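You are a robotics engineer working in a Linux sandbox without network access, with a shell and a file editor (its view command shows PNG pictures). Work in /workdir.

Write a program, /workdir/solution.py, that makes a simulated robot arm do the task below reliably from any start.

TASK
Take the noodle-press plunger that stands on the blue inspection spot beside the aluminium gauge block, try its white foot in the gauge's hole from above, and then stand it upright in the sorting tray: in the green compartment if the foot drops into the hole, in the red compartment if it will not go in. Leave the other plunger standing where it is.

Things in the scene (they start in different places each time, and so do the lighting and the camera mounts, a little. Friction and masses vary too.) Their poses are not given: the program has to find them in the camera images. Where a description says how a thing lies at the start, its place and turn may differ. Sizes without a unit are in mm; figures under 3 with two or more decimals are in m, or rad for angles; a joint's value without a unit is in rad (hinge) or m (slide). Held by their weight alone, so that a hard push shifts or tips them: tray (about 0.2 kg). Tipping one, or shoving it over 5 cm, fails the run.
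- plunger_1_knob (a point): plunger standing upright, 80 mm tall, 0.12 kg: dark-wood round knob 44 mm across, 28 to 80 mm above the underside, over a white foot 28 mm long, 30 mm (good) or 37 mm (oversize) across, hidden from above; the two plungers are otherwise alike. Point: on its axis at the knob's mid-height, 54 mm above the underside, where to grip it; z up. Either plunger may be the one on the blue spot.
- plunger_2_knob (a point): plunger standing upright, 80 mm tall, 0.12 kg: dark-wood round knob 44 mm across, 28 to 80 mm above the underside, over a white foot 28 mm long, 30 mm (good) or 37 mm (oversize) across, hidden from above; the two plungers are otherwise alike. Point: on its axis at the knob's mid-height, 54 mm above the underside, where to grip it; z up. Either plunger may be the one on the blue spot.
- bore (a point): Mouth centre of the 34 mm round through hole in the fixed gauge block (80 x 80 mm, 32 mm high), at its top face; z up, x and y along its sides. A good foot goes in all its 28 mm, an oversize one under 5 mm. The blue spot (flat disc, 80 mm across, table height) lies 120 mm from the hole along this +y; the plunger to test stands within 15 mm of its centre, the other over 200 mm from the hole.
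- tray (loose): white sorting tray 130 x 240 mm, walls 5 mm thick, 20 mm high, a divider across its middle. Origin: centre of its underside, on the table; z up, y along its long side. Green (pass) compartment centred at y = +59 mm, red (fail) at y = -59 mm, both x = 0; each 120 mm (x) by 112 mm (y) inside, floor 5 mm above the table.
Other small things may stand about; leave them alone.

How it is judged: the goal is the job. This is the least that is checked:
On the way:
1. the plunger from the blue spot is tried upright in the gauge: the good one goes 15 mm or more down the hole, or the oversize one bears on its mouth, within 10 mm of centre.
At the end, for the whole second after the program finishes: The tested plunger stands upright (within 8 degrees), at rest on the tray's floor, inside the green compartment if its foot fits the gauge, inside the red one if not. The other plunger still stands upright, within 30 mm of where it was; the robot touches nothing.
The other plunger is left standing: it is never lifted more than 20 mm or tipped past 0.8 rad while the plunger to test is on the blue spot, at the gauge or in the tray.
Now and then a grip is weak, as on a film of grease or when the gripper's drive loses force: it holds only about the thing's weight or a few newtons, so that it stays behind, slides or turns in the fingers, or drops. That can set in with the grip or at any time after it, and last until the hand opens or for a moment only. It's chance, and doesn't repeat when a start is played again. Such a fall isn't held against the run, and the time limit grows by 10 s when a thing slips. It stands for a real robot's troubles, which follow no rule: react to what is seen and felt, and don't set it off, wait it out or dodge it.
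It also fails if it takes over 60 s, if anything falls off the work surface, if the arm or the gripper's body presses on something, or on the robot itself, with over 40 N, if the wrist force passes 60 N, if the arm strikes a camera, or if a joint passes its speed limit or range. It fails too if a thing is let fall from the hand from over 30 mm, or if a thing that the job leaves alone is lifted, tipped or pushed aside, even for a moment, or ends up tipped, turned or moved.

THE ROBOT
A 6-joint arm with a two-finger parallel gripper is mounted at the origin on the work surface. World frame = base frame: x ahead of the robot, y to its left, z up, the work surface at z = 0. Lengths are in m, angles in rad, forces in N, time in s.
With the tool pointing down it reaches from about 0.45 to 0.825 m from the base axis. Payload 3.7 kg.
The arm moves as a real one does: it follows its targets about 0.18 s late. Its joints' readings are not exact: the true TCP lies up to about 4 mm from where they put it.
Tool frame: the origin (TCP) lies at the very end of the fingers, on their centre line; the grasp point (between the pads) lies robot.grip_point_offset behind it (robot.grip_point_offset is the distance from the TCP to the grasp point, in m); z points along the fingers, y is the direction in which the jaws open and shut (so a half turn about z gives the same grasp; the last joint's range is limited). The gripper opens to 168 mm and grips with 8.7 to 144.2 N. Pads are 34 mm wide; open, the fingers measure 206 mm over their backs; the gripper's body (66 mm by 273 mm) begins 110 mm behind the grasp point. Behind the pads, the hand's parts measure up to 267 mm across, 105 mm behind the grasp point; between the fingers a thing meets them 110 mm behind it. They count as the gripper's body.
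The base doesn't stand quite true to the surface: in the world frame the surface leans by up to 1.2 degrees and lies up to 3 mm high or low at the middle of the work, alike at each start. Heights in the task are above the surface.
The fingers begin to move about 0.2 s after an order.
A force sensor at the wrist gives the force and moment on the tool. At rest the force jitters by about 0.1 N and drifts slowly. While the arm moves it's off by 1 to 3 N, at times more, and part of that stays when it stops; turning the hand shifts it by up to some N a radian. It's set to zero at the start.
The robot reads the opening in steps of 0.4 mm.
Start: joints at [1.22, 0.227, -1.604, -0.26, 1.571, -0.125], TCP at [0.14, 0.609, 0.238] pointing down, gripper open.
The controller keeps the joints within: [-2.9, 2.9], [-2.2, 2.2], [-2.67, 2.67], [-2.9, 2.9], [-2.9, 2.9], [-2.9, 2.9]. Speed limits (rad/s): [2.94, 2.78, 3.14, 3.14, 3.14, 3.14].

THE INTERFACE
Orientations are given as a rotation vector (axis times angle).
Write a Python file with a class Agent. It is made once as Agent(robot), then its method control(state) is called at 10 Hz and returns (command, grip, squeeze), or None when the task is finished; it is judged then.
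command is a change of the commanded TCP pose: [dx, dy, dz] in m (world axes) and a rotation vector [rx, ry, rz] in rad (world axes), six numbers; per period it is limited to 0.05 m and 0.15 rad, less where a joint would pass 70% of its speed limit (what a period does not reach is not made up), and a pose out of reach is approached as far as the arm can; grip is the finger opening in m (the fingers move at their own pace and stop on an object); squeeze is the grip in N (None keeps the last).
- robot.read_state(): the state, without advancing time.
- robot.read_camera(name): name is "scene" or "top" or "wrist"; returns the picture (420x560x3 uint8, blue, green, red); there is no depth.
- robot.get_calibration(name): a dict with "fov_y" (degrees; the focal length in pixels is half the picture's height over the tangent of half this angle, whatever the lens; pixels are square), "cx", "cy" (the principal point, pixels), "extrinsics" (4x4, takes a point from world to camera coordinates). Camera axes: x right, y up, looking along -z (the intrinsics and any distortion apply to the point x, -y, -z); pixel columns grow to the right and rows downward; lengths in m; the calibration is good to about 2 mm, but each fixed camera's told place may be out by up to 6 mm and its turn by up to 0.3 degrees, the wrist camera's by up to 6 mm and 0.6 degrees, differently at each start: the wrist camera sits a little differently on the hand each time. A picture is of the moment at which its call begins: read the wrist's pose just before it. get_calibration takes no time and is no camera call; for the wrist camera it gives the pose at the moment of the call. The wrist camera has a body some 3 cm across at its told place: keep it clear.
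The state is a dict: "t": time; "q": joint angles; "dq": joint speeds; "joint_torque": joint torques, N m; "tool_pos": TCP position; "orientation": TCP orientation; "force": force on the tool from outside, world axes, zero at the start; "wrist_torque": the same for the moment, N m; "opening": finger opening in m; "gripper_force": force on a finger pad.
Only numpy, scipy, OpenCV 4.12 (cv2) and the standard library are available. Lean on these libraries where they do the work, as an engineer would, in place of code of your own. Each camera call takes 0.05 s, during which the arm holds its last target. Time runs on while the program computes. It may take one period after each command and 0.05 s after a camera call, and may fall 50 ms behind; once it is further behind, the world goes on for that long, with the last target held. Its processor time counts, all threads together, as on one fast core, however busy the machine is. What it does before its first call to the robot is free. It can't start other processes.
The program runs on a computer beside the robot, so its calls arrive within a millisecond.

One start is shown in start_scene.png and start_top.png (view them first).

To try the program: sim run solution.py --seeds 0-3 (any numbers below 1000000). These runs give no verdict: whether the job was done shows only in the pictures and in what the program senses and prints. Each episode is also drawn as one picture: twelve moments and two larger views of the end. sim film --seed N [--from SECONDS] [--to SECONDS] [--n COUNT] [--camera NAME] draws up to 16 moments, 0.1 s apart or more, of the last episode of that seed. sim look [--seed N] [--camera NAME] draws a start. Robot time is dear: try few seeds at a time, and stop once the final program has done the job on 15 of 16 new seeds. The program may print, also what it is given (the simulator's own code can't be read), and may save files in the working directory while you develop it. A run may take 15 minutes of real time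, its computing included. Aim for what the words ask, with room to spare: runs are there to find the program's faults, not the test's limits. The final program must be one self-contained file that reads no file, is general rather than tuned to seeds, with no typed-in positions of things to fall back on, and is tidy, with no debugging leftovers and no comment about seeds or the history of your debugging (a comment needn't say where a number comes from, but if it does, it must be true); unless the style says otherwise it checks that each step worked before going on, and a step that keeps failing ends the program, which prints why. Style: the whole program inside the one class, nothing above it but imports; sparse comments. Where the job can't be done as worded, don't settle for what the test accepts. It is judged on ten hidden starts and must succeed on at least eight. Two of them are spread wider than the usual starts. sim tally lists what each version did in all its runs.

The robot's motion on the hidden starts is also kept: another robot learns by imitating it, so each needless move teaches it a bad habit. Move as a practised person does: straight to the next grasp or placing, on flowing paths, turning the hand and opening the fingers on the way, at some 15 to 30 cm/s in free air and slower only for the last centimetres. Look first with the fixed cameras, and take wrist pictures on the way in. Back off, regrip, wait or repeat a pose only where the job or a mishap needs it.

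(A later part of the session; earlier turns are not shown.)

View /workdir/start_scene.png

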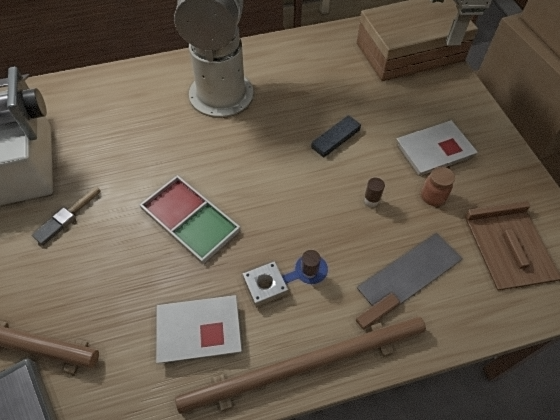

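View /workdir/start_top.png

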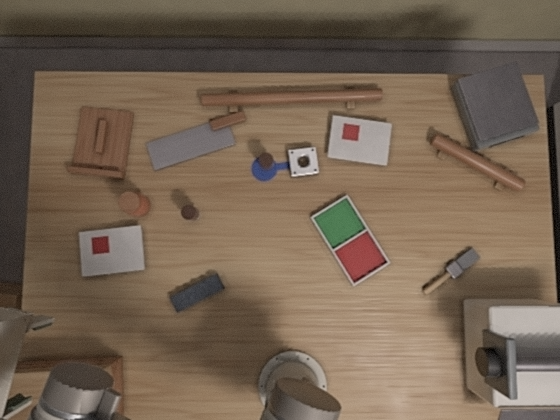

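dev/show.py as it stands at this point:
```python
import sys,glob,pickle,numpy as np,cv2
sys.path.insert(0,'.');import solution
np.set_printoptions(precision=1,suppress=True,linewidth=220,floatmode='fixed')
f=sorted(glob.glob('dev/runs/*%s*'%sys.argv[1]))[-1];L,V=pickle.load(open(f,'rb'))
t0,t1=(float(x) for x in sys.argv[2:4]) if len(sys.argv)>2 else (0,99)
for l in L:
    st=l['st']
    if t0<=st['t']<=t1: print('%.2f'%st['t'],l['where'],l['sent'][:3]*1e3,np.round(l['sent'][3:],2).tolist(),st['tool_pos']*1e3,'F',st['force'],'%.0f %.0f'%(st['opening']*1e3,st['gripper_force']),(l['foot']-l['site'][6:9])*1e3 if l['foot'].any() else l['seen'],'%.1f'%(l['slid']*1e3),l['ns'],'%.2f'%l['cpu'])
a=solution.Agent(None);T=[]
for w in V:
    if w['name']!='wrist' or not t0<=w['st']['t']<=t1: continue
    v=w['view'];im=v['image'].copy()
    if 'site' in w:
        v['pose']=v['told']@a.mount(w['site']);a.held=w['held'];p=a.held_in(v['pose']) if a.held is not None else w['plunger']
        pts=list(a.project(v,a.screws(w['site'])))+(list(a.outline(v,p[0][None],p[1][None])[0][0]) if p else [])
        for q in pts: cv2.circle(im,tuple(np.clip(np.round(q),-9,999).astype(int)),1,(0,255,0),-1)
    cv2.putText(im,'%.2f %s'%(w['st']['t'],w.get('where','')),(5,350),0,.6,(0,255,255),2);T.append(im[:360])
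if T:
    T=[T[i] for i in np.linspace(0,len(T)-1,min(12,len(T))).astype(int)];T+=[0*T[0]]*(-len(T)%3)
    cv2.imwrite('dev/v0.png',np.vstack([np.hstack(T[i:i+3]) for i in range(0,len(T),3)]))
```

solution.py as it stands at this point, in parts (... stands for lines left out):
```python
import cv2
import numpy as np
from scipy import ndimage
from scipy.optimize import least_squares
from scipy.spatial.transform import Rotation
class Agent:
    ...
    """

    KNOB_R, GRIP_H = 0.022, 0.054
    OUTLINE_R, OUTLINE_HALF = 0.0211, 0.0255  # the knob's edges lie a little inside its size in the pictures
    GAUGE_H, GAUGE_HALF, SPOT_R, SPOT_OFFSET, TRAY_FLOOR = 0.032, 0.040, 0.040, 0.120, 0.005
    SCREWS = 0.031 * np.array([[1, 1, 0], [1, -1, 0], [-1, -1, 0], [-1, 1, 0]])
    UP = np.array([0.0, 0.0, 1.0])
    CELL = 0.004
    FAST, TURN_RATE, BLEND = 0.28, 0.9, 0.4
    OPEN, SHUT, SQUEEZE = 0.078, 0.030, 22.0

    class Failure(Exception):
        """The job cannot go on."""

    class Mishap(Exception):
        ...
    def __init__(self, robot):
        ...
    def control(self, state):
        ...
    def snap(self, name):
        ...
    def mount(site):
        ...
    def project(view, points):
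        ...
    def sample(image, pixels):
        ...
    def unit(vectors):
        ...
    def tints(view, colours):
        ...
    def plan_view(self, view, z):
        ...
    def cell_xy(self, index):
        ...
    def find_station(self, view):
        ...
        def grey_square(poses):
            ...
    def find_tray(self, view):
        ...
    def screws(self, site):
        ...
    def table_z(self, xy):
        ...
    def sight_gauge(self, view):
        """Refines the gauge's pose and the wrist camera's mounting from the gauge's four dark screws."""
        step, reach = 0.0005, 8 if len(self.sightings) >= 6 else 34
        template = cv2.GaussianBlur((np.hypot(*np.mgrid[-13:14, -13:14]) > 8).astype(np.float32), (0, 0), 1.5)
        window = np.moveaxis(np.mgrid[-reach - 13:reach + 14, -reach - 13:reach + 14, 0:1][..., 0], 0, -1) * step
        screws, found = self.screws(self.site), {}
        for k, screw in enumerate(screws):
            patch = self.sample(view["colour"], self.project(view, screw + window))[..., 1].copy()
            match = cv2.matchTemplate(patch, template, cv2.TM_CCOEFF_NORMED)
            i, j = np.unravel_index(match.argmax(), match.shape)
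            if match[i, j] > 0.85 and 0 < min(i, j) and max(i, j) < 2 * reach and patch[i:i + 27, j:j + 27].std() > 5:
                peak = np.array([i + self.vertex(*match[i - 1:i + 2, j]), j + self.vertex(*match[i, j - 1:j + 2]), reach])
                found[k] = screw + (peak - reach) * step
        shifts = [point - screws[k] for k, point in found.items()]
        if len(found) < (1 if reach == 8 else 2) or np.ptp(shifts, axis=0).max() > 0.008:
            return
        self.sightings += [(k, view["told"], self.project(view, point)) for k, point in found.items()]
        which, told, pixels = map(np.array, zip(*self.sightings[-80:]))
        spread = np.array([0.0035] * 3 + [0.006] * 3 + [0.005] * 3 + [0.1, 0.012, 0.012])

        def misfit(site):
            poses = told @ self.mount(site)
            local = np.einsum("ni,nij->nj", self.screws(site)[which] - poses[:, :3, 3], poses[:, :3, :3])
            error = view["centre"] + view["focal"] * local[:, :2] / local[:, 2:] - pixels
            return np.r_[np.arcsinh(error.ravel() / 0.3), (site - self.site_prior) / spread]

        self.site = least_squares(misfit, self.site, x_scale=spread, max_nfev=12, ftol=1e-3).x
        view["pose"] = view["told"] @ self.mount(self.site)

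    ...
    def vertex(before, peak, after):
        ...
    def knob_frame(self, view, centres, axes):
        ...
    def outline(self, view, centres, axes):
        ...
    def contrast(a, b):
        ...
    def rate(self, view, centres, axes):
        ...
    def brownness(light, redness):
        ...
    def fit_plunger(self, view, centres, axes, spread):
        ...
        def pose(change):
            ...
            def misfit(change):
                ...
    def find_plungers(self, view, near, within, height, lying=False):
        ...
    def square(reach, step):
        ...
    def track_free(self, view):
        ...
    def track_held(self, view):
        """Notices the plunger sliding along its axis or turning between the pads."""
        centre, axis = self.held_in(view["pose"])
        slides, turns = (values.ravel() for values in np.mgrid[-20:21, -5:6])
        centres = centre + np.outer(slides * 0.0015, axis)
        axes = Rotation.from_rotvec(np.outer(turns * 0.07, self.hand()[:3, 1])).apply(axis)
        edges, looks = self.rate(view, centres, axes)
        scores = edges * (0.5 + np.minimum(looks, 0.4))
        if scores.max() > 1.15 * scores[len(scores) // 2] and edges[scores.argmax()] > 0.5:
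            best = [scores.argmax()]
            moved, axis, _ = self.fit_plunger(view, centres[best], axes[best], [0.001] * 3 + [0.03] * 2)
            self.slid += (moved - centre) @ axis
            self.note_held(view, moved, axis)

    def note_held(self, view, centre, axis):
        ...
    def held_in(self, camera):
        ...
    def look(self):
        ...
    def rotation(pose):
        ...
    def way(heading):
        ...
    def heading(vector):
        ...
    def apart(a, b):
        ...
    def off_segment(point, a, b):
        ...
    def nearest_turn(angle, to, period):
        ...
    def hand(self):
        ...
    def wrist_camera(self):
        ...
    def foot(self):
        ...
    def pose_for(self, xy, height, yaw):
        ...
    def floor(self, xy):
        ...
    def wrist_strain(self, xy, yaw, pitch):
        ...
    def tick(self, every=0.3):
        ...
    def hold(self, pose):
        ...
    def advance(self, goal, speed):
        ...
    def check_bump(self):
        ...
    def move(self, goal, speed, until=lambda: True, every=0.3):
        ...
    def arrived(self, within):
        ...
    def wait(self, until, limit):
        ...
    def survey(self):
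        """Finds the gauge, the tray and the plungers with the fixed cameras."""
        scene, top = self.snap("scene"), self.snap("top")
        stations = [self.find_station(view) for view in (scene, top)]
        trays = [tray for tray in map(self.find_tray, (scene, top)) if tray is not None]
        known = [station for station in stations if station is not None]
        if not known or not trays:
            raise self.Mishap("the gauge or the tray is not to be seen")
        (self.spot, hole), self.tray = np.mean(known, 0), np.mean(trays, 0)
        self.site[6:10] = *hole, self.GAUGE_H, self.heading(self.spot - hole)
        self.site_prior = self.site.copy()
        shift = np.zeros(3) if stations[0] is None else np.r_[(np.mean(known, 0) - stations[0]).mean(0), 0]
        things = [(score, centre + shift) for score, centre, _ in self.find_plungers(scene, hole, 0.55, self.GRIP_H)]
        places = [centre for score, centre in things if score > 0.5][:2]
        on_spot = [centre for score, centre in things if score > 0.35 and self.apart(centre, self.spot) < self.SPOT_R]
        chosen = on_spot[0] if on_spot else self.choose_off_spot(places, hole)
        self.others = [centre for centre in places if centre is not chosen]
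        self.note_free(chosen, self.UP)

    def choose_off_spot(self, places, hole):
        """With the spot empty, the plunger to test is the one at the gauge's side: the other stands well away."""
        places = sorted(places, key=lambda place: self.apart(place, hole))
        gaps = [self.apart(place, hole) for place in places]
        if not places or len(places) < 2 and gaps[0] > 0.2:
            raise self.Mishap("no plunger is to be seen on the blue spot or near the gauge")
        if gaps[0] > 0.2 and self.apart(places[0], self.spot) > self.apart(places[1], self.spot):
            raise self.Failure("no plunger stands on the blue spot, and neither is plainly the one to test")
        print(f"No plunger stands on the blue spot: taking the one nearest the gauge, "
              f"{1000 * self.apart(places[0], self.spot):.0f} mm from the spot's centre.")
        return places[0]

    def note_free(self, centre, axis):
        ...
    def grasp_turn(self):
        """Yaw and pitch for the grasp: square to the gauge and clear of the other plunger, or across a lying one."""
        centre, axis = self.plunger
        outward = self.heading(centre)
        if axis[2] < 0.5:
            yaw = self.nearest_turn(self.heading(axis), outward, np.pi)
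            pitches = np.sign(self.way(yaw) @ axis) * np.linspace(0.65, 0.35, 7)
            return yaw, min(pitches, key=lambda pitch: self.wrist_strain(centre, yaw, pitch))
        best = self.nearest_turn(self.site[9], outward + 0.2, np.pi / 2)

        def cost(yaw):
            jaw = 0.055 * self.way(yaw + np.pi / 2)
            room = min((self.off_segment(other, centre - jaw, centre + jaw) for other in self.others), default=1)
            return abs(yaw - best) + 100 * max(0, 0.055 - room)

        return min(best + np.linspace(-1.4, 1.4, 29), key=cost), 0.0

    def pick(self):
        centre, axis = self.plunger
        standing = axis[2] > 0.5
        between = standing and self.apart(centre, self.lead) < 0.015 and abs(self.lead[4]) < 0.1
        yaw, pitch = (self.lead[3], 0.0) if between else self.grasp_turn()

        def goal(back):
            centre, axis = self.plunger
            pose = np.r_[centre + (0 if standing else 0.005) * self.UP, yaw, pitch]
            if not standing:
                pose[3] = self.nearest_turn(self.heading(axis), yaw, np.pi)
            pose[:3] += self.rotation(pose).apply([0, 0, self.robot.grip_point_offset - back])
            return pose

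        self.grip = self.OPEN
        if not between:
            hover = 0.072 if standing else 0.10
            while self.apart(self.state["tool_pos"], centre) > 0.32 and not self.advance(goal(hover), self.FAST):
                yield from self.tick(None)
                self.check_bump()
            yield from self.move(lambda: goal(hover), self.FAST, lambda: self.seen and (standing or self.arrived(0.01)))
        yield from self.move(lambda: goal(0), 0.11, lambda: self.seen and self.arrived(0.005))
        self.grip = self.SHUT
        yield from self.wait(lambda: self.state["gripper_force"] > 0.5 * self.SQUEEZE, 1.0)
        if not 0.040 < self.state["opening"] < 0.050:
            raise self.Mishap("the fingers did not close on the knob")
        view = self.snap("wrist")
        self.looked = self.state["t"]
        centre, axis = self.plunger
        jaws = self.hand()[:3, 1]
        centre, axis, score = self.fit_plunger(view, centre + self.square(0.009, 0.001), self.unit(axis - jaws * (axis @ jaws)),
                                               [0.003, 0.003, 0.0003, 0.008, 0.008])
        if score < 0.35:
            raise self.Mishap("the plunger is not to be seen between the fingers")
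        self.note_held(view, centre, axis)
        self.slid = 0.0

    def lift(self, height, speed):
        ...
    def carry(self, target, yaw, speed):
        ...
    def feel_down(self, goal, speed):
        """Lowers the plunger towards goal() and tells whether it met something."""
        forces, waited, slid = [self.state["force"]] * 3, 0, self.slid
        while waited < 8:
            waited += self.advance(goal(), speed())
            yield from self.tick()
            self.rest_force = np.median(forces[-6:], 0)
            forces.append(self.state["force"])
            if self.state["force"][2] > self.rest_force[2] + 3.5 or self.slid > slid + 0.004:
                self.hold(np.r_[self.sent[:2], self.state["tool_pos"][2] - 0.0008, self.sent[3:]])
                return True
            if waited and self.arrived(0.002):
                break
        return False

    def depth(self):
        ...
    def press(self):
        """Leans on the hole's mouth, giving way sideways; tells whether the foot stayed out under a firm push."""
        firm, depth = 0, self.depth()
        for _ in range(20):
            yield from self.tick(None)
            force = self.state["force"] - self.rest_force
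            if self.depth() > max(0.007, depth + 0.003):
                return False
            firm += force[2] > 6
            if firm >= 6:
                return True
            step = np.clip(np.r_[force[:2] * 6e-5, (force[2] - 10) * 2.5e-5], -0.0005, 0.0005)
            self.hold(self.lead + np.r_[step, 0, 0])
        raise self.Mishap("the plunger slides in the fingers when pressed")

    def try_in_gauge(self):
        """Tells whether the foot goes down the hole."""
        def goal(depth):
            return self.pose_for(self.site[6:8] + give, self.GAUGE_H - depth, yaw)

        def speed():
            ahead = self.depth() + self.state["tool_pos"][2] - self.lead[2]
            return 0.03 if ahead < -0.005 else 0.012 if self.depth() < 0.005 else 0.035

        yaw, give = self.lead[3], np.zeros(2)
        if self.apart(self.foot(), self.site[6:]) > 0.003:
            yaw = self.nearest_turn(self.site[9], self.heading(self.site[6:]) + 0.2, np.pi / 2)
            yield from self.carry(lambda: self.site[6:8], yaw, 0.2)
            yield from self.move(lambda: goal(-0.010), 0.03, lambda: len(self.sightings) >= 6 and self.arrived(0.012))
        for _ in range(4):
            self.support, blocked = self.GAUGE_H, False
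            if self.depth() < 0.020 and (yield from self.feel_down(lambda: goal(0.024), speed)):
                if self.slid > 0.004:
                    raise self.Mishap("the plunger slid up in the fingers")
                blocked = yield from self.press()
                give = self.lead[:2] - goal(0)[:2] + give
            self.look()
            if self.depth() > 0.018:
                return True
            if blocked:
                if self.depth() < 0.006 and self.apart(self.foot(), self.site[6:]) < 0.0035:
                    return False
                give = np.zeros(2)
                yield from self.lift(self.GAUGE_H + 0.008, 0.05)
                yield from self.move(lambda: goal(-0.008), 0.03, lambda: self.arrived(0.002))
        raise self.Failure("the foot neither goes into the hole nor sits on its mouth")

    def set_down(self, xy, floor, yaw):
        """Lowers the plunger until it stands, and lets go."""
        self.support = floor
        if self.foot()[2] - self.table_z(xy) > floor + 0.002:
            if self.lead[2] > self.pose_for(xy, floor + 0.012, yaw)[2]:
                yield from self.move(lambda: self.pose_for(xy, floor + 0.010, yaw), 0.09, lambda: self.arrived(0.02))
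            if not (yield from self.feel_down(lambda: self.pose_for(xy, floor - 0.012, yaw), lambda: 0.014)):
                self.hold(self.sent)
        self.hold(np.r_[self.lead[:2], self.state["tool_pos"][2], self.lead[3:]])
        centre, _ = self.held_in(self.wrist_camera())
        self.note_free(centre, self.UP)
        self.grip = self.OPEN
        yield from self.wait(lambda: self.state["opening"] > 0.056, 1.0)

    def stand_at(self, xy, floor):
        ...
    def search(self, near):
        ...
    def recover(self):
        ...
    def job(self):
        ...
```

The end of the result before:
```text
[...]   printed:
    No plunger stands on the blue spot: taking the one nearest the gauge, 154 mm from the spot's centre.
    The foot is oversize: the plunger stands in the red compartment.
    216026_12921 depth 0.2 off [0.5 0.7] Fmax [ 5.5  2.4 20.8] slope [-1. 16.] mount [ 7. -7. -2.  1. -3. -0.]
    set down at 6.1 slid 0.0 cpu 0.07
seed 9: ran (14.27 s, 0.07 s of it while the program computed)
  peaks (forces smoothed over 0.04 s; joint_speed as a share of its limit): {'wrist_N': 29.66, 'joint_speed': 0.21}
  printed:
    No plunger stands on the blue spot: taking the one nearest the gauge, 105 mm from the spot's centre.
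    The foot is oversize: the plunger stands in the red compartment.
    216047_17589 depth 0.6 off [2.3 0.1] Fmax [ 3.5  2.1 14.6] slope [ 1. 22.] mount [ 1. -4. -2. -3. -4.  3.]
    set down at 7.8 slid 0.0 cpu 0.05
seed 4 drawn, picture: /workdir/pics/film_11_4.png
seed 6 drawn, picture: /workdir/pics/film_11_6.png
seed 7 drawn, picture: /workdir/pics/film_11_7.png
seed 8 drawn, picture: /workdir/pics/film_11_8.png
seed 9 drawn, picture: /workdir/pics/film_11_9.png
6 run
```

```bash
cd /workdir; python3 dev/show.py 12710 1.5 9.5; cp dev/v0.png dev/v1.png; python3 dev/show.py 17589 2 9 | tail -42
```

View /workdir/dev/v1.png

View /workdir/dev/v0.png

```text
1.58 pick [413.1 356.2 171.6] [1.2, 0.0] [360.0 406.7 186.8] F [ 0.3 -0.6 -0.3] 78 0 0 0.0 0 0.00
1.68 pick [433.3 337.5 166.7] [1.19, 0.0] [380.3 388.1 182.3] F [-0.2  0.2 -0.1] 78 0 0 0.0 0 0.00
1.78 pick [453.5 318.7 161.8] [1.18, 0.0] [400.5 369.3 177.3] F [ 1.4 -0.1 -0.3] 78 0 0 0.0 0 0.00
1.88 pick/move [473.8 300.0 156.9] [1.17, 0.0] [420.4 350.4 172.1] F [1.5 0.5 0.9] 78 0 0 0.0 0 0.00
1.98 pick/move [504.3 272.1 149.5] [1.15, 0.0] [439.9 331.3 166.3] F [0.9 0.7 0.8] 78 0 1 0.0 0 0.04
2.13 pick/move [524.7 253.5 144.6] [1.14, 0.0] [467.1 305.6 159.2] F [-1.7  1.6  0.4] 78 0 1 0.0 0 0.00
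2.23 pick/move [545.1 235.1 139.6] [1.13, 0.0] [487.5 288.1 155.5] F [-0.3  1.7  0.4] 78 0 1 0.0 0 0.00
2.33 pick/move [575.9 207.5 132.2] [1.11, 0.0] [509.9 267.5 150.0] F [-0.3  0.6 -0.8] 78 0 2 0.0 0 0.03
2.48 pick/move [596.5 189.2 127.2] [1.1, 0.0] [537.8 240.5 141.7] F [-1.1 -0.0 -0.7] 78 0 2 0.0 0 0.00
2.58 pick/move [615.6 172.1 122.6] [1.09, 0.0] [558.9 223.3 138.5] F [-0.3  0.7  0.9] 78 0 2 0.0 0 0.00
2.68 pick/move [636.8 153.1 113.8] [1.08, 0.0] [581.4 203.0 132.9] F [0.3 0.7 1.6] 78 0 3 0.0 0 0.03
2.83 pick/move [645.3 145.4 106.3] [1.08, 0.0] [607.9 177.3 124.1] F [ 1.0  0.3 -0.7] 78 0 3 0.0 0 0.00
2.93 pick/move [649.2 141.7  97.4] [1.08, 0.0] [623.9 164.0 120.0] F [0.4 1.7 1.9] 78 0 3 0.0 0 0.00
3.03 pick/move [650.1 140.2  81.4] [1.08, 0.0] [637.0 151.9 112.6] F [ 1.2 -0.4 -0.5] 78 0 4 0.0 2 0.04
3.18 pick/move [650.4 139.3  70.5] [1.08, 0.0] [645.8 142.9  99.9] F [ 1.6 -0.5  0.6] 78 0 4 0.0 2 0.00
3.28 pick/move [650.6 138.3  59.6] [1.08, 0.0] [649.9 141.9  92.2] F [1.5 0.9 2.0] 78 0 4 0.0 2 0.00
3.38 pick/move [651.0 136.7  47.0] [1.08, 0.0] [650.8 141.3  80.4] F [1.9 1.4 0.3] 78 0 5 0.0 2 0.03
3.53 pick/move [651.1 136.0  41.6] [1.08, 0.0] [649.9 139.6  63.1] F [-0.1  1.1 -0.6] 78 0 5 0.0 2 0.00
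3.63 pick/move [651.2 135.6  38.7] [1.08, 0.0] [651.1 138.5  55.2] F [ 0.8  1.5 -0.1] 78 0 5 0.0 2 0.00
3.73 pick/move [651.3 135.5  38.1] [1.08, 0.0] [651.0 137.2  47.0] F [1.0 0.4 0.2] 78 0 6 0.0 2 0.03
3.88 pick/wait [651.3 135.5  38.1] [1.08, 0.0] [650.8 136.2  40.2] F [-0.2  0.6 -1.3] 78 0 6 0.0 2 0.00
3.98 pick/wait [651.3 135.6  38.1] [1.08, 0.0] [651.5 136.1  39.7] F [0.2 0.4 0.0] 78 0 6 0.0 2 0.00
4.08 pick/wait [651.3 135.6  38.1] [1.08, 0.0] [651.9 136.1  39.8] F [ 0.1  0.5 -0.1] 78 0 6 0.0 2 0.00
4.18 pick/wait [651.3 135.6  38.2] [1.08, 0.0] [651.9 136.1  39.6] F [0.1 0.2 0.3] 68 0 6 0.0 2 0.00
4.28 pick/wait [651.3 135.6  38.2] [1.08, 0.0] [651.8 136.1  39.3] F [ 0.5  0.2 -0.3] 53 0 6 0.0 2 0.00
4.38 try_in_gauge/carry/lift/move [651.3 135.6  40.5] [1.08, 0.0] [651.8 136.0  39.1] F [ 0.1 -0.0  2.0] 43 22 [ 63.8 103.0 -32.0] 0.0 2 0.03
4.53 try_in_gauge/carry/lift/move [651.3 135.6  49.8] [1.08, 0.0] [651.8 136.0  39.1] F [0.1 0.2 2.7] 43 22 [ 63.8 103.0 -32.0] 0.0 2 0.00
4.63 try_in_gauge/carry/lift/move [651.3 135.6  59.9] [1.08, 0.0] [651.0 136.0  39.2] F [ 1.5  0.5 -1.4] 43 22 [ 62.8 103.0 -31.9] 0.0 2 0.00
4.73 try_in_gauge/carry/lift/move [651.3 135.6  71.0] [1.08, 0.0] [649.0 135.8  42.5] F [ 0.4  0.1 -3.3] 43 22 [ 60.6 102.8 -28.6] 0.0 2 0.00
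4.83 try_in_gauge/carry/lift/move [651.3 135.6  79.7] [1.08, 0.0] [650.2 135.9  52.7] F [ 1.0  1.1 -0.7] 43 22 [ 62.0 102.9 -18.4] 0.0 2 0.00
4.93 try_in_gauge/carry [650.7 134.6  85.4] [1.06, 0.0] [651.7 136.0  64.9] F [-0.5  0.7 -1.0] 43 22 [ 63.7 103.0  -6.1] 0.0 2 0.02
5.08 try_in_gauge/carry [648.2 130.6  88.0] [1.0, 0.0] [652.6 136.1  78.9] F [ 0.8  2.2 -0.3] 43 22 [ 64.8 103.1   7.8] 0.0 2 0.00
5.18 try_in_gauge/carry [645.5 126.3  88.1] [0.94, 0.0] [651.4 135.6  82.7] F [ 0.1  1.2 -2.6] 43 22 [ 63.4 102.6  11.7] 0.0 2 0.00
5.28 try_in_gauge/carry [640.1 117.6  88.2] [0.81, 0.0] [650.3 133.3  86.4] F [ 0.6  1.3 -0.7] 43 22 [ 62.4 100.4  15.3] 0.0 2 0.02
5.43 try_in_gauge/carry [636.4 111.6  88.3] [0.72, 0.0] [647.1 127.9  88.8] F [-0.1  1.5 -1.7] 43 22 [59.1 95.1 17.8] 0.0 2 0.00
5.53 try_in_gauge/carry [632.7 105.6  88.3] [0.63, 0.0] [643.2 122.8  88.4] F [ 0.4  1.4 -3.0] 43 22 [55.2 90.1 17.3] 0.0 2 0.00
5.63 try_in_gauge/carry [627.1  96.6  88.4] [0.49, 0.0] [639.2 116.4  88.5] F [ 0.9  1.4 -1.4] 43 22 [51.2 83.8 17.4] 0.0 2 0.03
5.78 try_in_gauge/carry [623.3  90.6  88.5] [0.4, 0.0] [634.4 107.9  89.2] F [ 0.6  1.0 -0.2] 43 22 [46.5 75.4 18.1] 0.0 2 0.00
5.88 try_in_gauge/carry [619.6  84.6  88.5] [0.31, 0.0] [630.5 102.0  88.8] F [-1.1  0.6 -1.8] 43 22 [42.6 69.7 17.8] 0.0 2 0.00
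5.98 try_in_gauge/carry [614.0  75.6  88.6] [0.18, 0.0] [626.3  95.4  88.9] F [ 0.3  0.4 -1.9] 43 22 [38.4 63.2 17.8] 0.0 2 0.03
6.13 try_in_gauge/carry [610.3  69.6  88.7] [0.09, 0.0] [621.4  86.8  89.4] F [ 0.7  1.9 -2.2] 43 22 [33.7 54.8 18.3] 0.0 2 0.00
6.23 try_in_gauge/carry [606.5  63.6  88.7] [-0.0, 0.0] [617.4  81.0  89.1] F [ 0.3  1.8 -1.7] 43 22 [29.8 49.1 18.0] 0.0 2 0.00
6.33 try_in_gauge/carry [600.9  54.5  88.8] [-0.14, 0.0] [613.2  74.4  89.1] F [-1.0  1.6 -1.8] 43 22 [25.7 42.5 18.0] 0.0 2 0.03
6.48 try_in_gauge/carry [597.2  48.5  88.9] [-0.23, 0.0] [608.3  65.8  89.6] F [ 0.1  1.8 -1.4] 43 22 [21.0 34.1 18.6] 0.0 2 0.00
6.58 try_in_gauge/carry [593.6  42.7  89.0] [-0.32, 0.0] [604.4  60.0  89.3] F [ 0.1  2.6 -2.1] 43 22 [17.1 28.3 18.3] 0.0 2 0.00
6.68 try_in_gauge/move [589.4  36.0  88.0] [-0.42, 0.0] [600.2  53.4  89.4] F [-0.3  1.5 -1.7] 43 22 [13.1 21.7 18.3] 0.0 2 0.03
6.83 try_in_gauge/move [587.7  33.3  86.6] [-0.46, 0.0] [595.4  45.0  89.9] F [ 1.4  2.4 -1.4] 43 22 [ 8.5 13.4 18.8] 0.0 2 0.00
6.93 try_in_gauge/move [586.8  31.8  84.8] [-0.48, 0.0] [592.5  40.3  89.3] F [ 2.1  3.2 -0.4] 43 22 [ 5.6  8.7 18.3] 0.0 2 0.00
7.03 try_in_gauge/move [586.9  32.1  82.2] [-0.48, 0.0] [589.9  36.1  88.3] F [ 0.7  1.5 -1.4] 43 22 [ 1.9  2.4 18.0] 0.0 4 0.03
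7.18 try_in_gauge/move [587.2  32.5  81.1] [-0.48, 0.0] [587.9  32.9  86.5] F [ 1.3  1.5 -1.6] 43 22 [-0.0 -0.9 16.2] 0.0 4 0.00
7.28 try_in_gauge/move [587.5  33.0  80.6] [-0.48, 0.0] [587.9  32.5  85.4] F [ 1.7  2.3 -0.9] 43 22 [ 0.1 -1.3 15.0] 0.0 4 0.00
7.38 try_in_gauge/feel_down [587.9  33.7  79.4] [-0.48, 0.0] [587.6  32.6  83.2] F [ 0.8  2.0 -1.7] 43 22 [-0.3 -1.2 12.9] 0.0 6 0.04
7.53 try_in_gauge/feel_down [588.0  33.8  77.8] [-0.48, 0.0] [587.5  32.9  81.2] F [ 0.8  2.0 -1.8] 43 22 [-0.4 -0.9 11.0] 0.0 6 0.00
7.63 try_in_gauge/feel_down [587.9  33.8  76.0] [-0.48, 0.0] [587.9  33.5  80.6] F [ 0.7  2.1 -1.7] 43 22 [-0.0 -0.3 10.4] 0.0 6 0.00
7.73 try_in_gauge/feel_down [587.9  33.8  72.8] [-0.48, 0.0] [588.3  33.9  79.6] F [ 1.1  1.9 -1.4] 43 22 [0.4 0.2 9.5] 0.0 8 0.03
7.88 try_in_gauge/feel_down [587.9  33.8  71.1] [-0.48, 0.0] [588.1  34.2  77.0] F [ 2.2  2.2 -1.4] 43 22 [0.2 0.4 6.9] 0.0 8 0.00
7.98 try_in_gauge/feel_down [587.9  33.8  69.8] [-0.48, 0.0] [588.2  34.2  75.2] F [ 1.0  2.7 -1.3] 43 22 [0.4 0.4 5.1] 0.0 8 0.00
8.08 try_in_gauge/feel_down [587.9  33.8  68.0] [-0.48, 0.0] [588.0  34.2  72.9] F [ 0.9  1.8 -1.9] 43 22 [0.2 0.4 2.9] 0.0 10 0.03
8.23 try_in_gauge/feel_down [587.9  33.8  66.8] [-0.48, 0.0] [587.9  34.2  70.6] F [ 1.3  2.4 -1.5] 43 22 [0.0 0.4 0.6] 0.0 10 0.00
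8.33 try_in_gauge/feel_down [587.9  33.8  65.6] [-0.48, 0.0] [588.2  34.2  69.7] F [ 0.9  2.8 -1.2] 43 22 [ 0.3  0.4 -0.3] 0.0 10 0.00
8.43 try_in_gauge/feel_down [587.9  33.8  63.8] [-0.48, 0.0] [588.2  34.2  68.4] F [ 0.8  2.3 -1.5] 43 22 [ 0.3  0.4 -1.6] 0.0 12 0.03
8.58 try_in_gauge/feel_down [587.9  33.8  62.6] [-0.48, 0.0] [588.0  34.2  66.5] F [ 0.7  1.6 -1.8] 43 22 [ 0.1  0.4 -3.5] 0.0 12 0.00
8.68 try_in_gauge/feel_down [587.9  33.8  61.4] [-0.48, 0.0] [588.2  34.2  65.5] F [ 1.3  1.8 -1.4] 43 22 [ 0.3  0.4 -4.5] 0.0 12 0.00
8.78 try_in_gauge/feel_down [587.9  33.8  58.9] [-0.48, 0.0] [588.1  34.2  64.1] F [ 1.1  2.1 -1.1] 43 22 [ 0.2  0.5 -5.9] 0.0 14 0.03
8.93 try_in_gauge/feel_down [587.9  33.7  56.5] [-0.48, 0.0] [588.0  34.2  62.2] F [ 1.0  1.9 -1.2] 43 22 [ 0.1  0.5 -7.7] 0.0 14 0.00
9.03 try_in_gauge/feel_down [587.9  33.7  53.7] [-0.48, 0.0] [588.3  34.2  61.0] F [ 1.1  1.9 -1.1] 43 22 [ 0.4  0.4 -9.0] 0.0 14 0.00
9.13 try_in_gauge/feel_down [587.9  33.7  49.5] [-0.48, 0.0] [588.2  34.2  58.7] F [ 1.2  1.8 -0.5] 43 22 [  0.3   0.5 -11.3] 0.0 16 0.03
9.28 try_in_gauge/feel_down [587.9  33.7  47.6] [-0.48, 0.0] [587.9  34.2  54.7] F [ 1.1  1.6 -2.1] 43 22 [ -0.0   0.5 -15.3] 0.0 16 0.00
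9.38 try_in_gauge/feel_down [587.9  33.7  46.5] [-0.48, 0.0] [588.1  34.2  52.4] F [ 0.9  2.0 -1.0] 43 22 [  0.3   0.5 -17.6] 0.0 16 0.00
9.48 try_in_gauge/feel_down [587.9  33.7  46.1] [-0.48, 0.0] [587.9  34.2  49.5] F [ 1.3  2.1 -1.1] 43 22 [ -0.1   0.5 -20.6] 0.0 18 0.03
4.27 try_in_gauge/carry/lift/move [556.3  86.8  45.0] [0.34, 0.0] [556.5  87.3  43.4] F [-0.5 -1.5  2.8] 44 22 [-122.0   53.5  -30.3] 0.0 16 0.04
4.42 try_in_gauge/carry/lift/move [556.3  86.8  54.3] [0.34, 0.0] [556.5  87.3  43.4] F [-0.3 -0.9  3.0] 44 22 [-122.0   53.5  -30.2] 0.0 16 0.00
4.52 try_in_gauge/carry/lift/move [556.3  86.8  64.4] [0.34, 0.0] [555.5  87.2  43.5] F [-0.5 -0.7 -2.1] 44 22 [-123.1   53.5  -30.2] 0.0 16 0.00
4.62 try_in_gauge/carry/lift/move [556.3  86.8  75.5] [0.34, 0.0] [554.1  87.2  47.4] F [-1.2 -0.9 -3.2] 44 22 [-124.8   53.4  -26.2] 0.0 16 0.00
4.72 try_in_gauge/carry/lift/move [556.3  86.8  84.2] [0.34, 0.0] [555.5  87.3  57.8] F [ 0.9 -1.3 -1.9] 44 22 [-123.1   53.5  -15.9] 0.0 16 0.00
4.82 try_in_gauge/carry [559.4  85.4  89.8] [0.34, 0.0] [556.8  87.3  69.5] F [-0.1 -1.0 -1.1] 44 22 [-121.7   53.5   -4.3] 0.0 20 0.03
4.97 try_in_gauge/carry [571.6  80.1  92.4] [0.34, 0.0] [557.9  87.3  83.3] F [-0.8 -1.1 -0.1] 44 22 [-120.4   53.5    9.5] 0.0 20 0.00
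5.07 try_in_gauge/carry [584.9  74.4  92.4] [0.34, 0.0] [559.2  86.8  87.8] F [-2.5  0.3 -1.8] 44 22 [-119.2   53.0   13.9] 0.0 20 0.00
5.17 try_in_gauge/carry [611.4  62.9  92.2] [0.34, 0.0] [566.7  83.8  92.0] F [-1.9 -0.3 -0.0] 44 22 [-111.7   50.1   18.4] 0.0 24 0.03
5.32 try_in_gauge/carry [629.7  54.9  92.1] [0.34, 0.0] [582.3  76.5  93.3] F [-2.2 -1.0 -3.1] 44 22 [-96.3  42.8  19.7] 0.0 24 0.00
5.42 try_in_gauge/carry [647.0  47.4  91.9] [0.34, 0.0] [598.4  69.9  94.2] F [-0.4  0.0 -0.9] 44 22 [-80.1  36.2  20.5] 0.0 24 0.00
5.52 try_in_gauge/move [666.4  38.9  90.7] [0.34, 0.0] [617.7  61.4  93.7] F [-1.5 -0.1  0.4] 44 22 [-60.8  28.2  20.5] 0.0 28 0.04
5.67 try_in_gauge/move [674.2  35.5  89.2] [0.34, 0.0] [640.7  50.4  91.3] F [-1.5 -1.5 -2.3] 44 22 [-37.9  17.2  18.1] 0.0 28 0.00
5.77 try_in_gauge/move [677.9  33.8  87.3] [0.34, 0.0] [655.1  44.4  91.5] F [-0.1 -1.0 -0.0] 44 22 [-23.5  11.2  18.3] 0.0 28 0.00
5.87 try_in_gauge/move [678.5  33.3  84.7] [0.34, 0.0] [667.1  39.1  90.2] F [ 1.2 -0.8 -1.2] 44 22 [-11.3   5.9  16.7] 0.0 30 0.03
6.02 try_in_gauge/feel_down [678.5  33.2  83.3] [0.34, 0.0] [675.1  35.0  86.8] F [ 0.4 -0.6 -1.7] 44 22 [-3.5  1.8 13.3] 0.0 30 0.00
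6.12 try_in_gauge/feel_down [678.5  33.2  81.8] [0.34, 0.0] [676.9  34.4  86.0] F [-0.8 -0.9 -1.6] 44 22 [-1.7  1.2 12.5] 0.0 30 0.00
6.22 try_in_gauge/feel_down [678.5  33.2  79.4] [0.34, 0.0] [677.9  34.2  85.3] F [-0.3 -0.5 -1.7] 44 22 [-0.5  0.9 11.4] 0.0 32 0.03
6.37 try_in_gauge/feel_down [678.5  33.2  77.5] [0.34, 0.0] [678.6  33.9  83.4] F [-0.8 -0.9 -1.9] 44 22 [0.2 0.7 9.6] 0.0 32 0.00
6.47 try_in_gauge/feel_down [678.5  33.2  75.8] [0.34, 0.0] [679.3  33.7  82.3] F [-0.5 -0.8 -1.5] 44 22 [0.9 0.5 8.5] 0.0 32 0.00
6.57 try_in_gauge/feel_down [678.5  33.2  73.9] [0.34, 0.0] [679.4  33.6  80.3] F [-0.8  0.1 -1.4] 44 22 [1.1 0.3 6.3] 0.0 34 0.04
6.72 try_in_gauge/feel_down [678.5  33.2  72.7] [0.34, 0.0] [678.7  33.6  77.0] F [-0.9 -0.9 -2.0] 44 22 [0.3 0.3 2.9] 0.0 34 0.00
6.82 try_in_gauge/feel_down [678.5  33.2  71.5] [0.34, 0.0] [678.8  33.6  75.7] F [-0.8 -0.5 -1.1] 44 22 [0.4 0.3 1.6] 0.0 34 0.00
6.92 try_in_gauge/feel_down [678.5  33.2  69.7] [0.34, 0.0] [678.7  33.6  74.3] F [-0.6 -1.0 -1.3] 44 22 [0.4 0.3 0.1] 0.0 36 0.04
7.07 try_in_gauge/press [678.5  33.2  73.0] [0.34, 0.0] [679.7  33.5  73.8] F [-3.0 -1.0  9.1] 44 22 [ 1.5  0.2 -0.4] 0.0 36 0.00
7.17 try_in_gauge/press [678.3  33.2  73.1] [0.34, 0.0] [680.4  33.5  73.7] F [-3.5 -1.8 14.6] 44 22 [ 2.3  0.1 -0.6] 0.0 36 0.00
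7.27 try_in_gauge/press [678.2  33.1  73.2] [0.34, 0.0] [680.3  33.5  73.7] F [-1.9 -2.1  9.7] 44 22 [ 2.1  0.1 -0.5] 0.0 36 0.00
7.37 try_in_gauge/press [678.3  33.0  73.0] [0.34, 0.0] [679.7  33.4  73.8] F [ 0.3 -2.1  2.8] 44 22 [ 1.5  0.1 -0.4] 0.0 36 0.00
7.47 try_in_gauge/press [678.4  33.0  72.9] [0.34, 0.0] [679.3  33.4  73.8] F [ 0.4 -1.3  3.2] 44 22 [ 1.1  0.1 -0.5] 0.0 36 0.00
7.57 try_in_gauge/press [678.4  33.0  72.8] [0.34, 0.0] [679.1  33.4  73.8] F [ 0.6 -1.1  3.9] 44 22 [ 0.8  0.1 -0.5] 0.0 36 0.00
7.67 try_in_gauge/press [678.5  32.9  72.7] [0.34, 0.0] [679.0  33.4  73.7] F [ 0.6 -1.2  4.7] 44 22 [ 0.7  0.1 -0.5] 0.0 36 0.00
7.77 try_in_gauge/press [678.6  33.0  72.6] [0.34, 0.0] [678.9  33.4  73.7] F [ 0.6 -0.7  4.9] 44 22 [ 0.7  0.1 -0.5] 0.0 36 0.00
7.87 try_in_gauge/press [678.7  33.0  72.5] [0.34, 0.0] [678.9  33.4  73.7] F [ 0.6 -0.8  5.0] 44 22 [ 0.7  0.1 -0.5] 0.0 36 0.00
7.97 stand_at/carry/lift/move [678.7  33.0  73.8] [0.34, 0.0] [678.9  33.4  73.7] F [ 0.4 -0.8  5.0] 44 22 [ 0.7  0.0 -0.6] 0.0 38 0.03
8.12 stand_at/carry/lift/move [678.7  33.0  78.9] [0.34, 0.0] [678.9  33.4  73.7] F [ 0.6 -0.8  5.2] 44 22 [ 0.7  0.0 -0.6] 0.0 38 0.00
8.22 stand_at/carry/lift/move [678.7  33.0  83.0] [0.34, 0.0] [678.5  33.4  73.7] F [ 1.3 -0.5  4.9] 44 22 [ 0.2  0.0 -0.7] 0.0 38 0.00
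8.32 stand_at/carry/lift/move [678.7  33.0  87.1] [0.34, 0.0] [676.9  33.5  74.5] F [-1.5 -0.9 -2.5] 44 22 [-1.6  0.2  0.2] 0.0 38 0.00
8.42 stand_at/carry/lift/move [678.7  33.0  89.9] [0.34, 0.0] [677.2  33.4  78.8] F [-1.1 -0.6 -2.5] 44 22 [-1.2  0.1  4.5] 0.0 38 0.00
8.52 stand_at/carry [676.3  29.0  91.1] [0.34, 0.0] [678.4  33.4  84.4] F [-1.2 -0.9 -0.4] 44 22 [ 0.0  0.0 10.0] 0.0 38 0.02
8.67 stand_at/carry [666.5  13.0  90.8] [0.34, 0.0] [678.9  33.2  89.7] F [-0.9 -0.2 -1.6] 44 22 [ 0.7 -0.1 15.4] 0.0 38 0.00
8.77 stand_at/carry [656.0  -4.2  90.4] [0.34, 0.0] [677.7  31.0  91.0] F [ 0.5  1.7 -0.5] 44 22 [-0.6 -2.3 16.7] 0.0 38 0.00
8.87 stand_at/carry [634.9 -38.7  89.8] [0.34, 0.0] [671.0  22.0  90.1] F [ 1.0  0.5 -2.7] 44 22 [ -7.3 -11.3  15.8] 0.0 38 0.03
```

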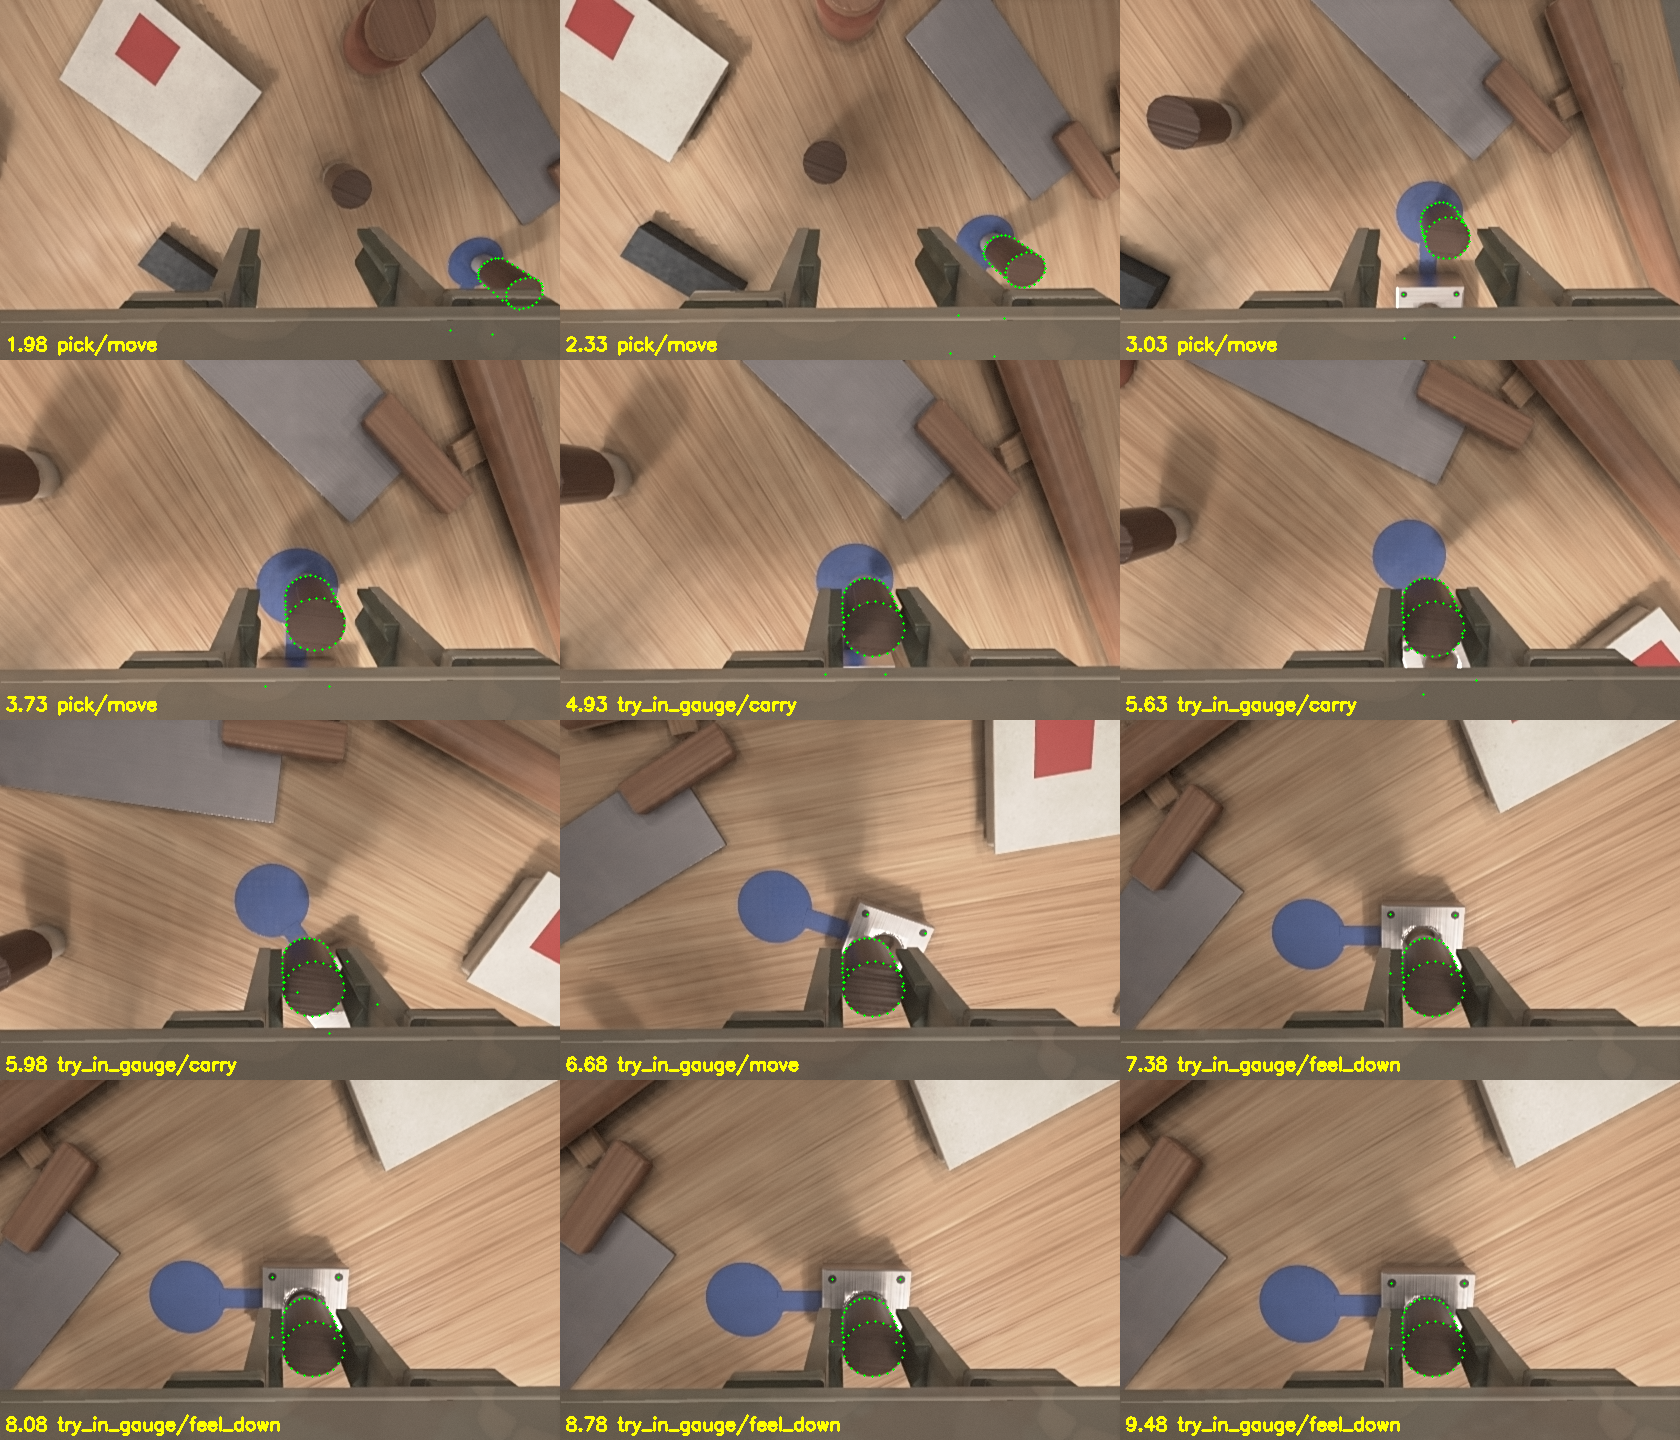

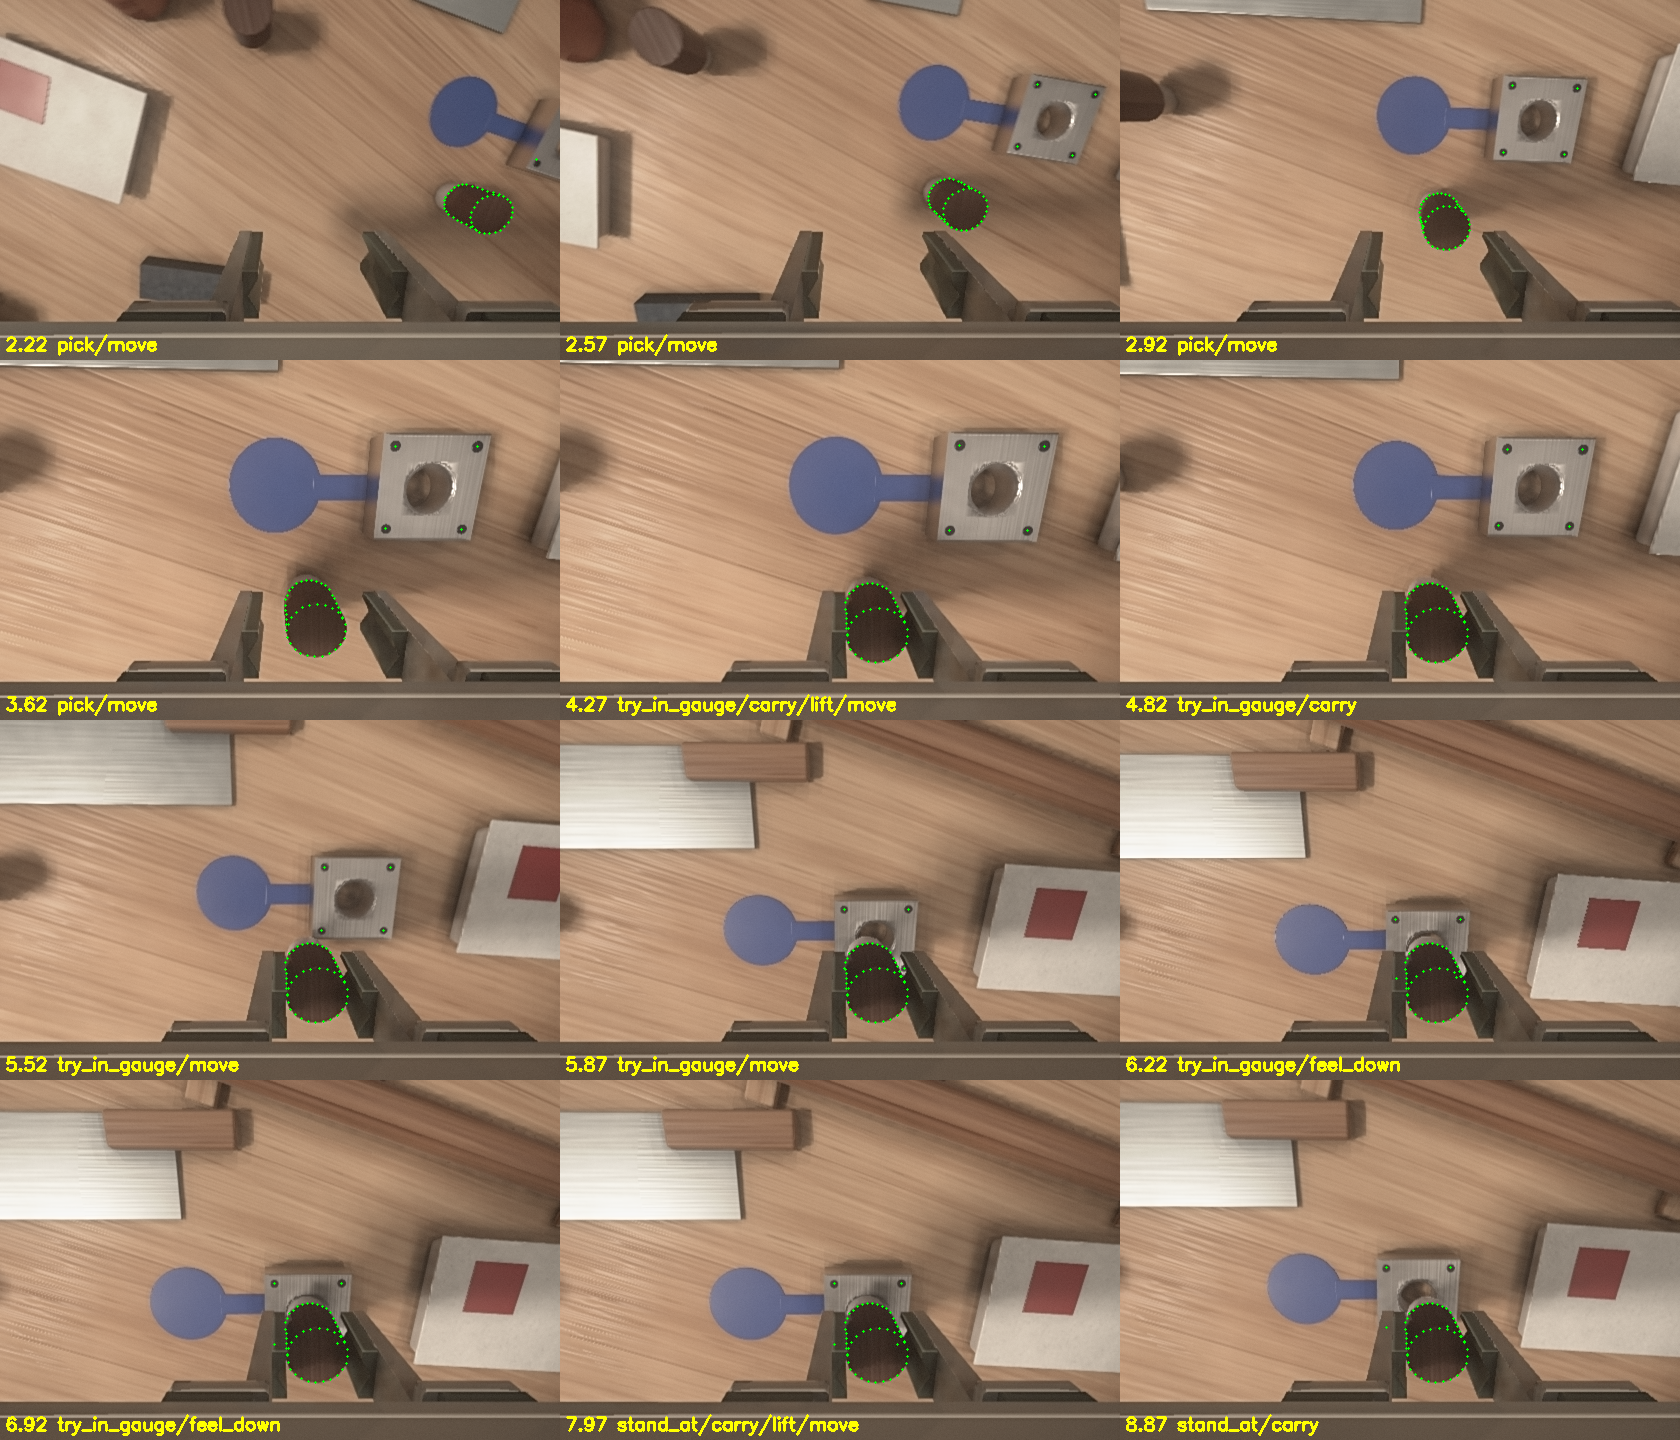

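```bash
cd /workdir; cat > dev/ed.py <<'E'
s=open('solution.py').read()
def rep(a,b):
    global s
    assert s.count(a)==1,(s.count(a),a)
    s=s.replace(a,b)
def save(): open('solution.py','w').write(s)
E
python3 - <<'E'
exec(open('dev/ed.py').read())
rep('''    CELL = 0.004
''','''    TABLE_SLOPE = -0.003, 0.018  # the measured lean of the surface, refined at each start
    CELL = 0.004
''')
rep("[0.1, 0.012, 0.012]","[0.1, 0.005, 0.005]")
rep("self.site[6:10] = *hole, self.GAUGE_H, self.heading(self.spot - hole)","self.site[6:] = *hole, self.GAUGE_H, self.heading(self.spot - hole), *self.TABLE_SLOPE")
rep('''        if gaps[0] > 0.2 and self.apart(places[0], self.spot) > self.apart(places[1], self.spot):
''','''        if gaps[0] > 0.2 and gaps[1] - gaps[0] < 0.015:
''')
rep('''        best = self.nearest_turn(self.site[9], outward + 0.2, np.pi / 2)
''','''        best = self.nearest_turn(self.site[9] + np.pi / 2, outward, np.pi)  # the gauge is then in view beside the fingers
''')
rep("self.nearest_turn(self.site[9], self.heading(self.site[6:]) + 0.2, np.pi / 2)","self.nearest_turn(self.site[9], yaw, np.pi / 2)")
rep('''        centre, axis = self.held_in(view["pose"])
        slides''','''        if self.gripped_from is not None:  # its distance follows from where it stood, which the gauge tells ever better
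            camera = self.gripped_from @ self.mount(self.site)
            centre, _ = self.held_in(camera)
            scale = (self.table_z(centre) + self.height - camera[2, 3]) / (centre[2] - camera[2, 3])
            self.held = self.held[0] * scale, self.held[1]
        centre, axis = self.held_in(view["pose"])
        slides''')
rep('''            self.note_held(view, moved, axis)
''','''            self.note_held(view, moved, axis)
            self.gripped_from = None
''')
rep('''        self.slid = 0.0
''','''        self.slid, self.gripped_from = 0.0, view["told"]
''')
rep('self.state["tool_pos"][2] - 0.0008','self.state["tool_pos"][2] - 0.0012')
rep("(force[2] - 10) * 2.5e-5","(force[2] - 11) * 2.5e-5")
rep("if firm >= 6:","if firm >= 5:")
rep("self.pose_for(xy, floor + 0.012, yaw)[2]","self.pose_for(xy, floor + 0.009, yaw)[2]")
rep("self.pose_for(xy, floor + 0.010, yaw), 0.09, lambda: self.arrived(0.02))","self.pose_for(xy, floor + 0.007, yaw), 0.09, lambda: self.arrived(0.02))")
rep("lambda: 0.014)","lambda: 0.012)")
save()
E
cat > dev/mk.sh <<'E'
cat solution.py dev/log_tail.py > dev/logged.py
[ -n "$1" ] && cat dev/f_$1.py >> dev/logged.py
exit 0
E
cat > dev/f_behind.py <<'E'
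    def FAULT(s,o):
        w=s.stack(); n=s.__dict__.setdefault('fs',0)
        if n==0 and 'lift' in w: s.fs=n=1
        if n==1 and o[1]>0.05: s.fs=n=2
        if n==2 and 'press' in w: s.fs=n=3
        if n==2 and 'feel_down' in w and s.depth()>-0.001: s.fs=n=3
        if n==3 and o[1]>0.05: s.fs=n=4
        if n in(0,1,3) and o[1]<0.05: return o[0],0.0452,o[2]
        return o
E
cat > dev/f_drop.py <<'E'
    def FAULT(s,o):
        w=s.stack(); n=s.__dict__.setdefault('fs',0)
        if n==0 and w=='stand_at/carry' and s.apart(s.state['tool_pos'],s.site[6:])>0.012: n=1
        if 1<=n<=3: s.fs=n+1; return o[0],0.052,o[2]
        return o
E
sh dev/mk.sh behind; sim run dev/logged.py --seeds 6; sh dev/mk.sh drop;  sim run dev/logged.py --seeds 4
```

```text
seed 6: ran (21.47 s, 0.07 s of it while the program computed)
  peaks (forces smoothed over 0.04 s; joint_speed as a share of its limit): {'wrist_N': 23.96, 'joint_speed': 0.23}
  printed:
    No plunger stands on the blue spot: taking the one nearest the gauge, 41 mm from the spot's centre.
    Mishap: the plunger stayed behind
    Mishap: the plunger slides in the fingers when pressed
    The foot is oversize: the plunger stands in the red compartment.
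    216151_24986 depth 4.3 off [ 1.1 -0.9] Fmax [ 6.8  4.8 23.5] slope [-3. 21.] mount [-2. -0.  1.  7.  4.  7.]
    set down at 4.5 slid 0.0 cpu 0.06
seed 6 drawn, picture: /workdir/pics/film_12_6.png
1 run
seed 4: ran (22.87 s, 0.42 s of it while the program computed)
  peaks (forces smoothed over 0.04 s; joint_speed as a share of its limit): {'wrist_N': 6.9, 'joint_speed': 0.32}
  printed:
    Mishap: the plunger left the fingers
    The foot fits: the plunger stands in the green compartment.
    216196_27130 depth 20.4 off [ 0. -0.] Fmax [1.6 2.7 2.1] slope [-1. 19.] mount [ 2.  1. -2.  7. -2. 13.]
    set down at 6.8 slid 0.0 cpu 0.46
seed 4 drawn, picture: /workdir/pics/film_13_4.png
1 run
```

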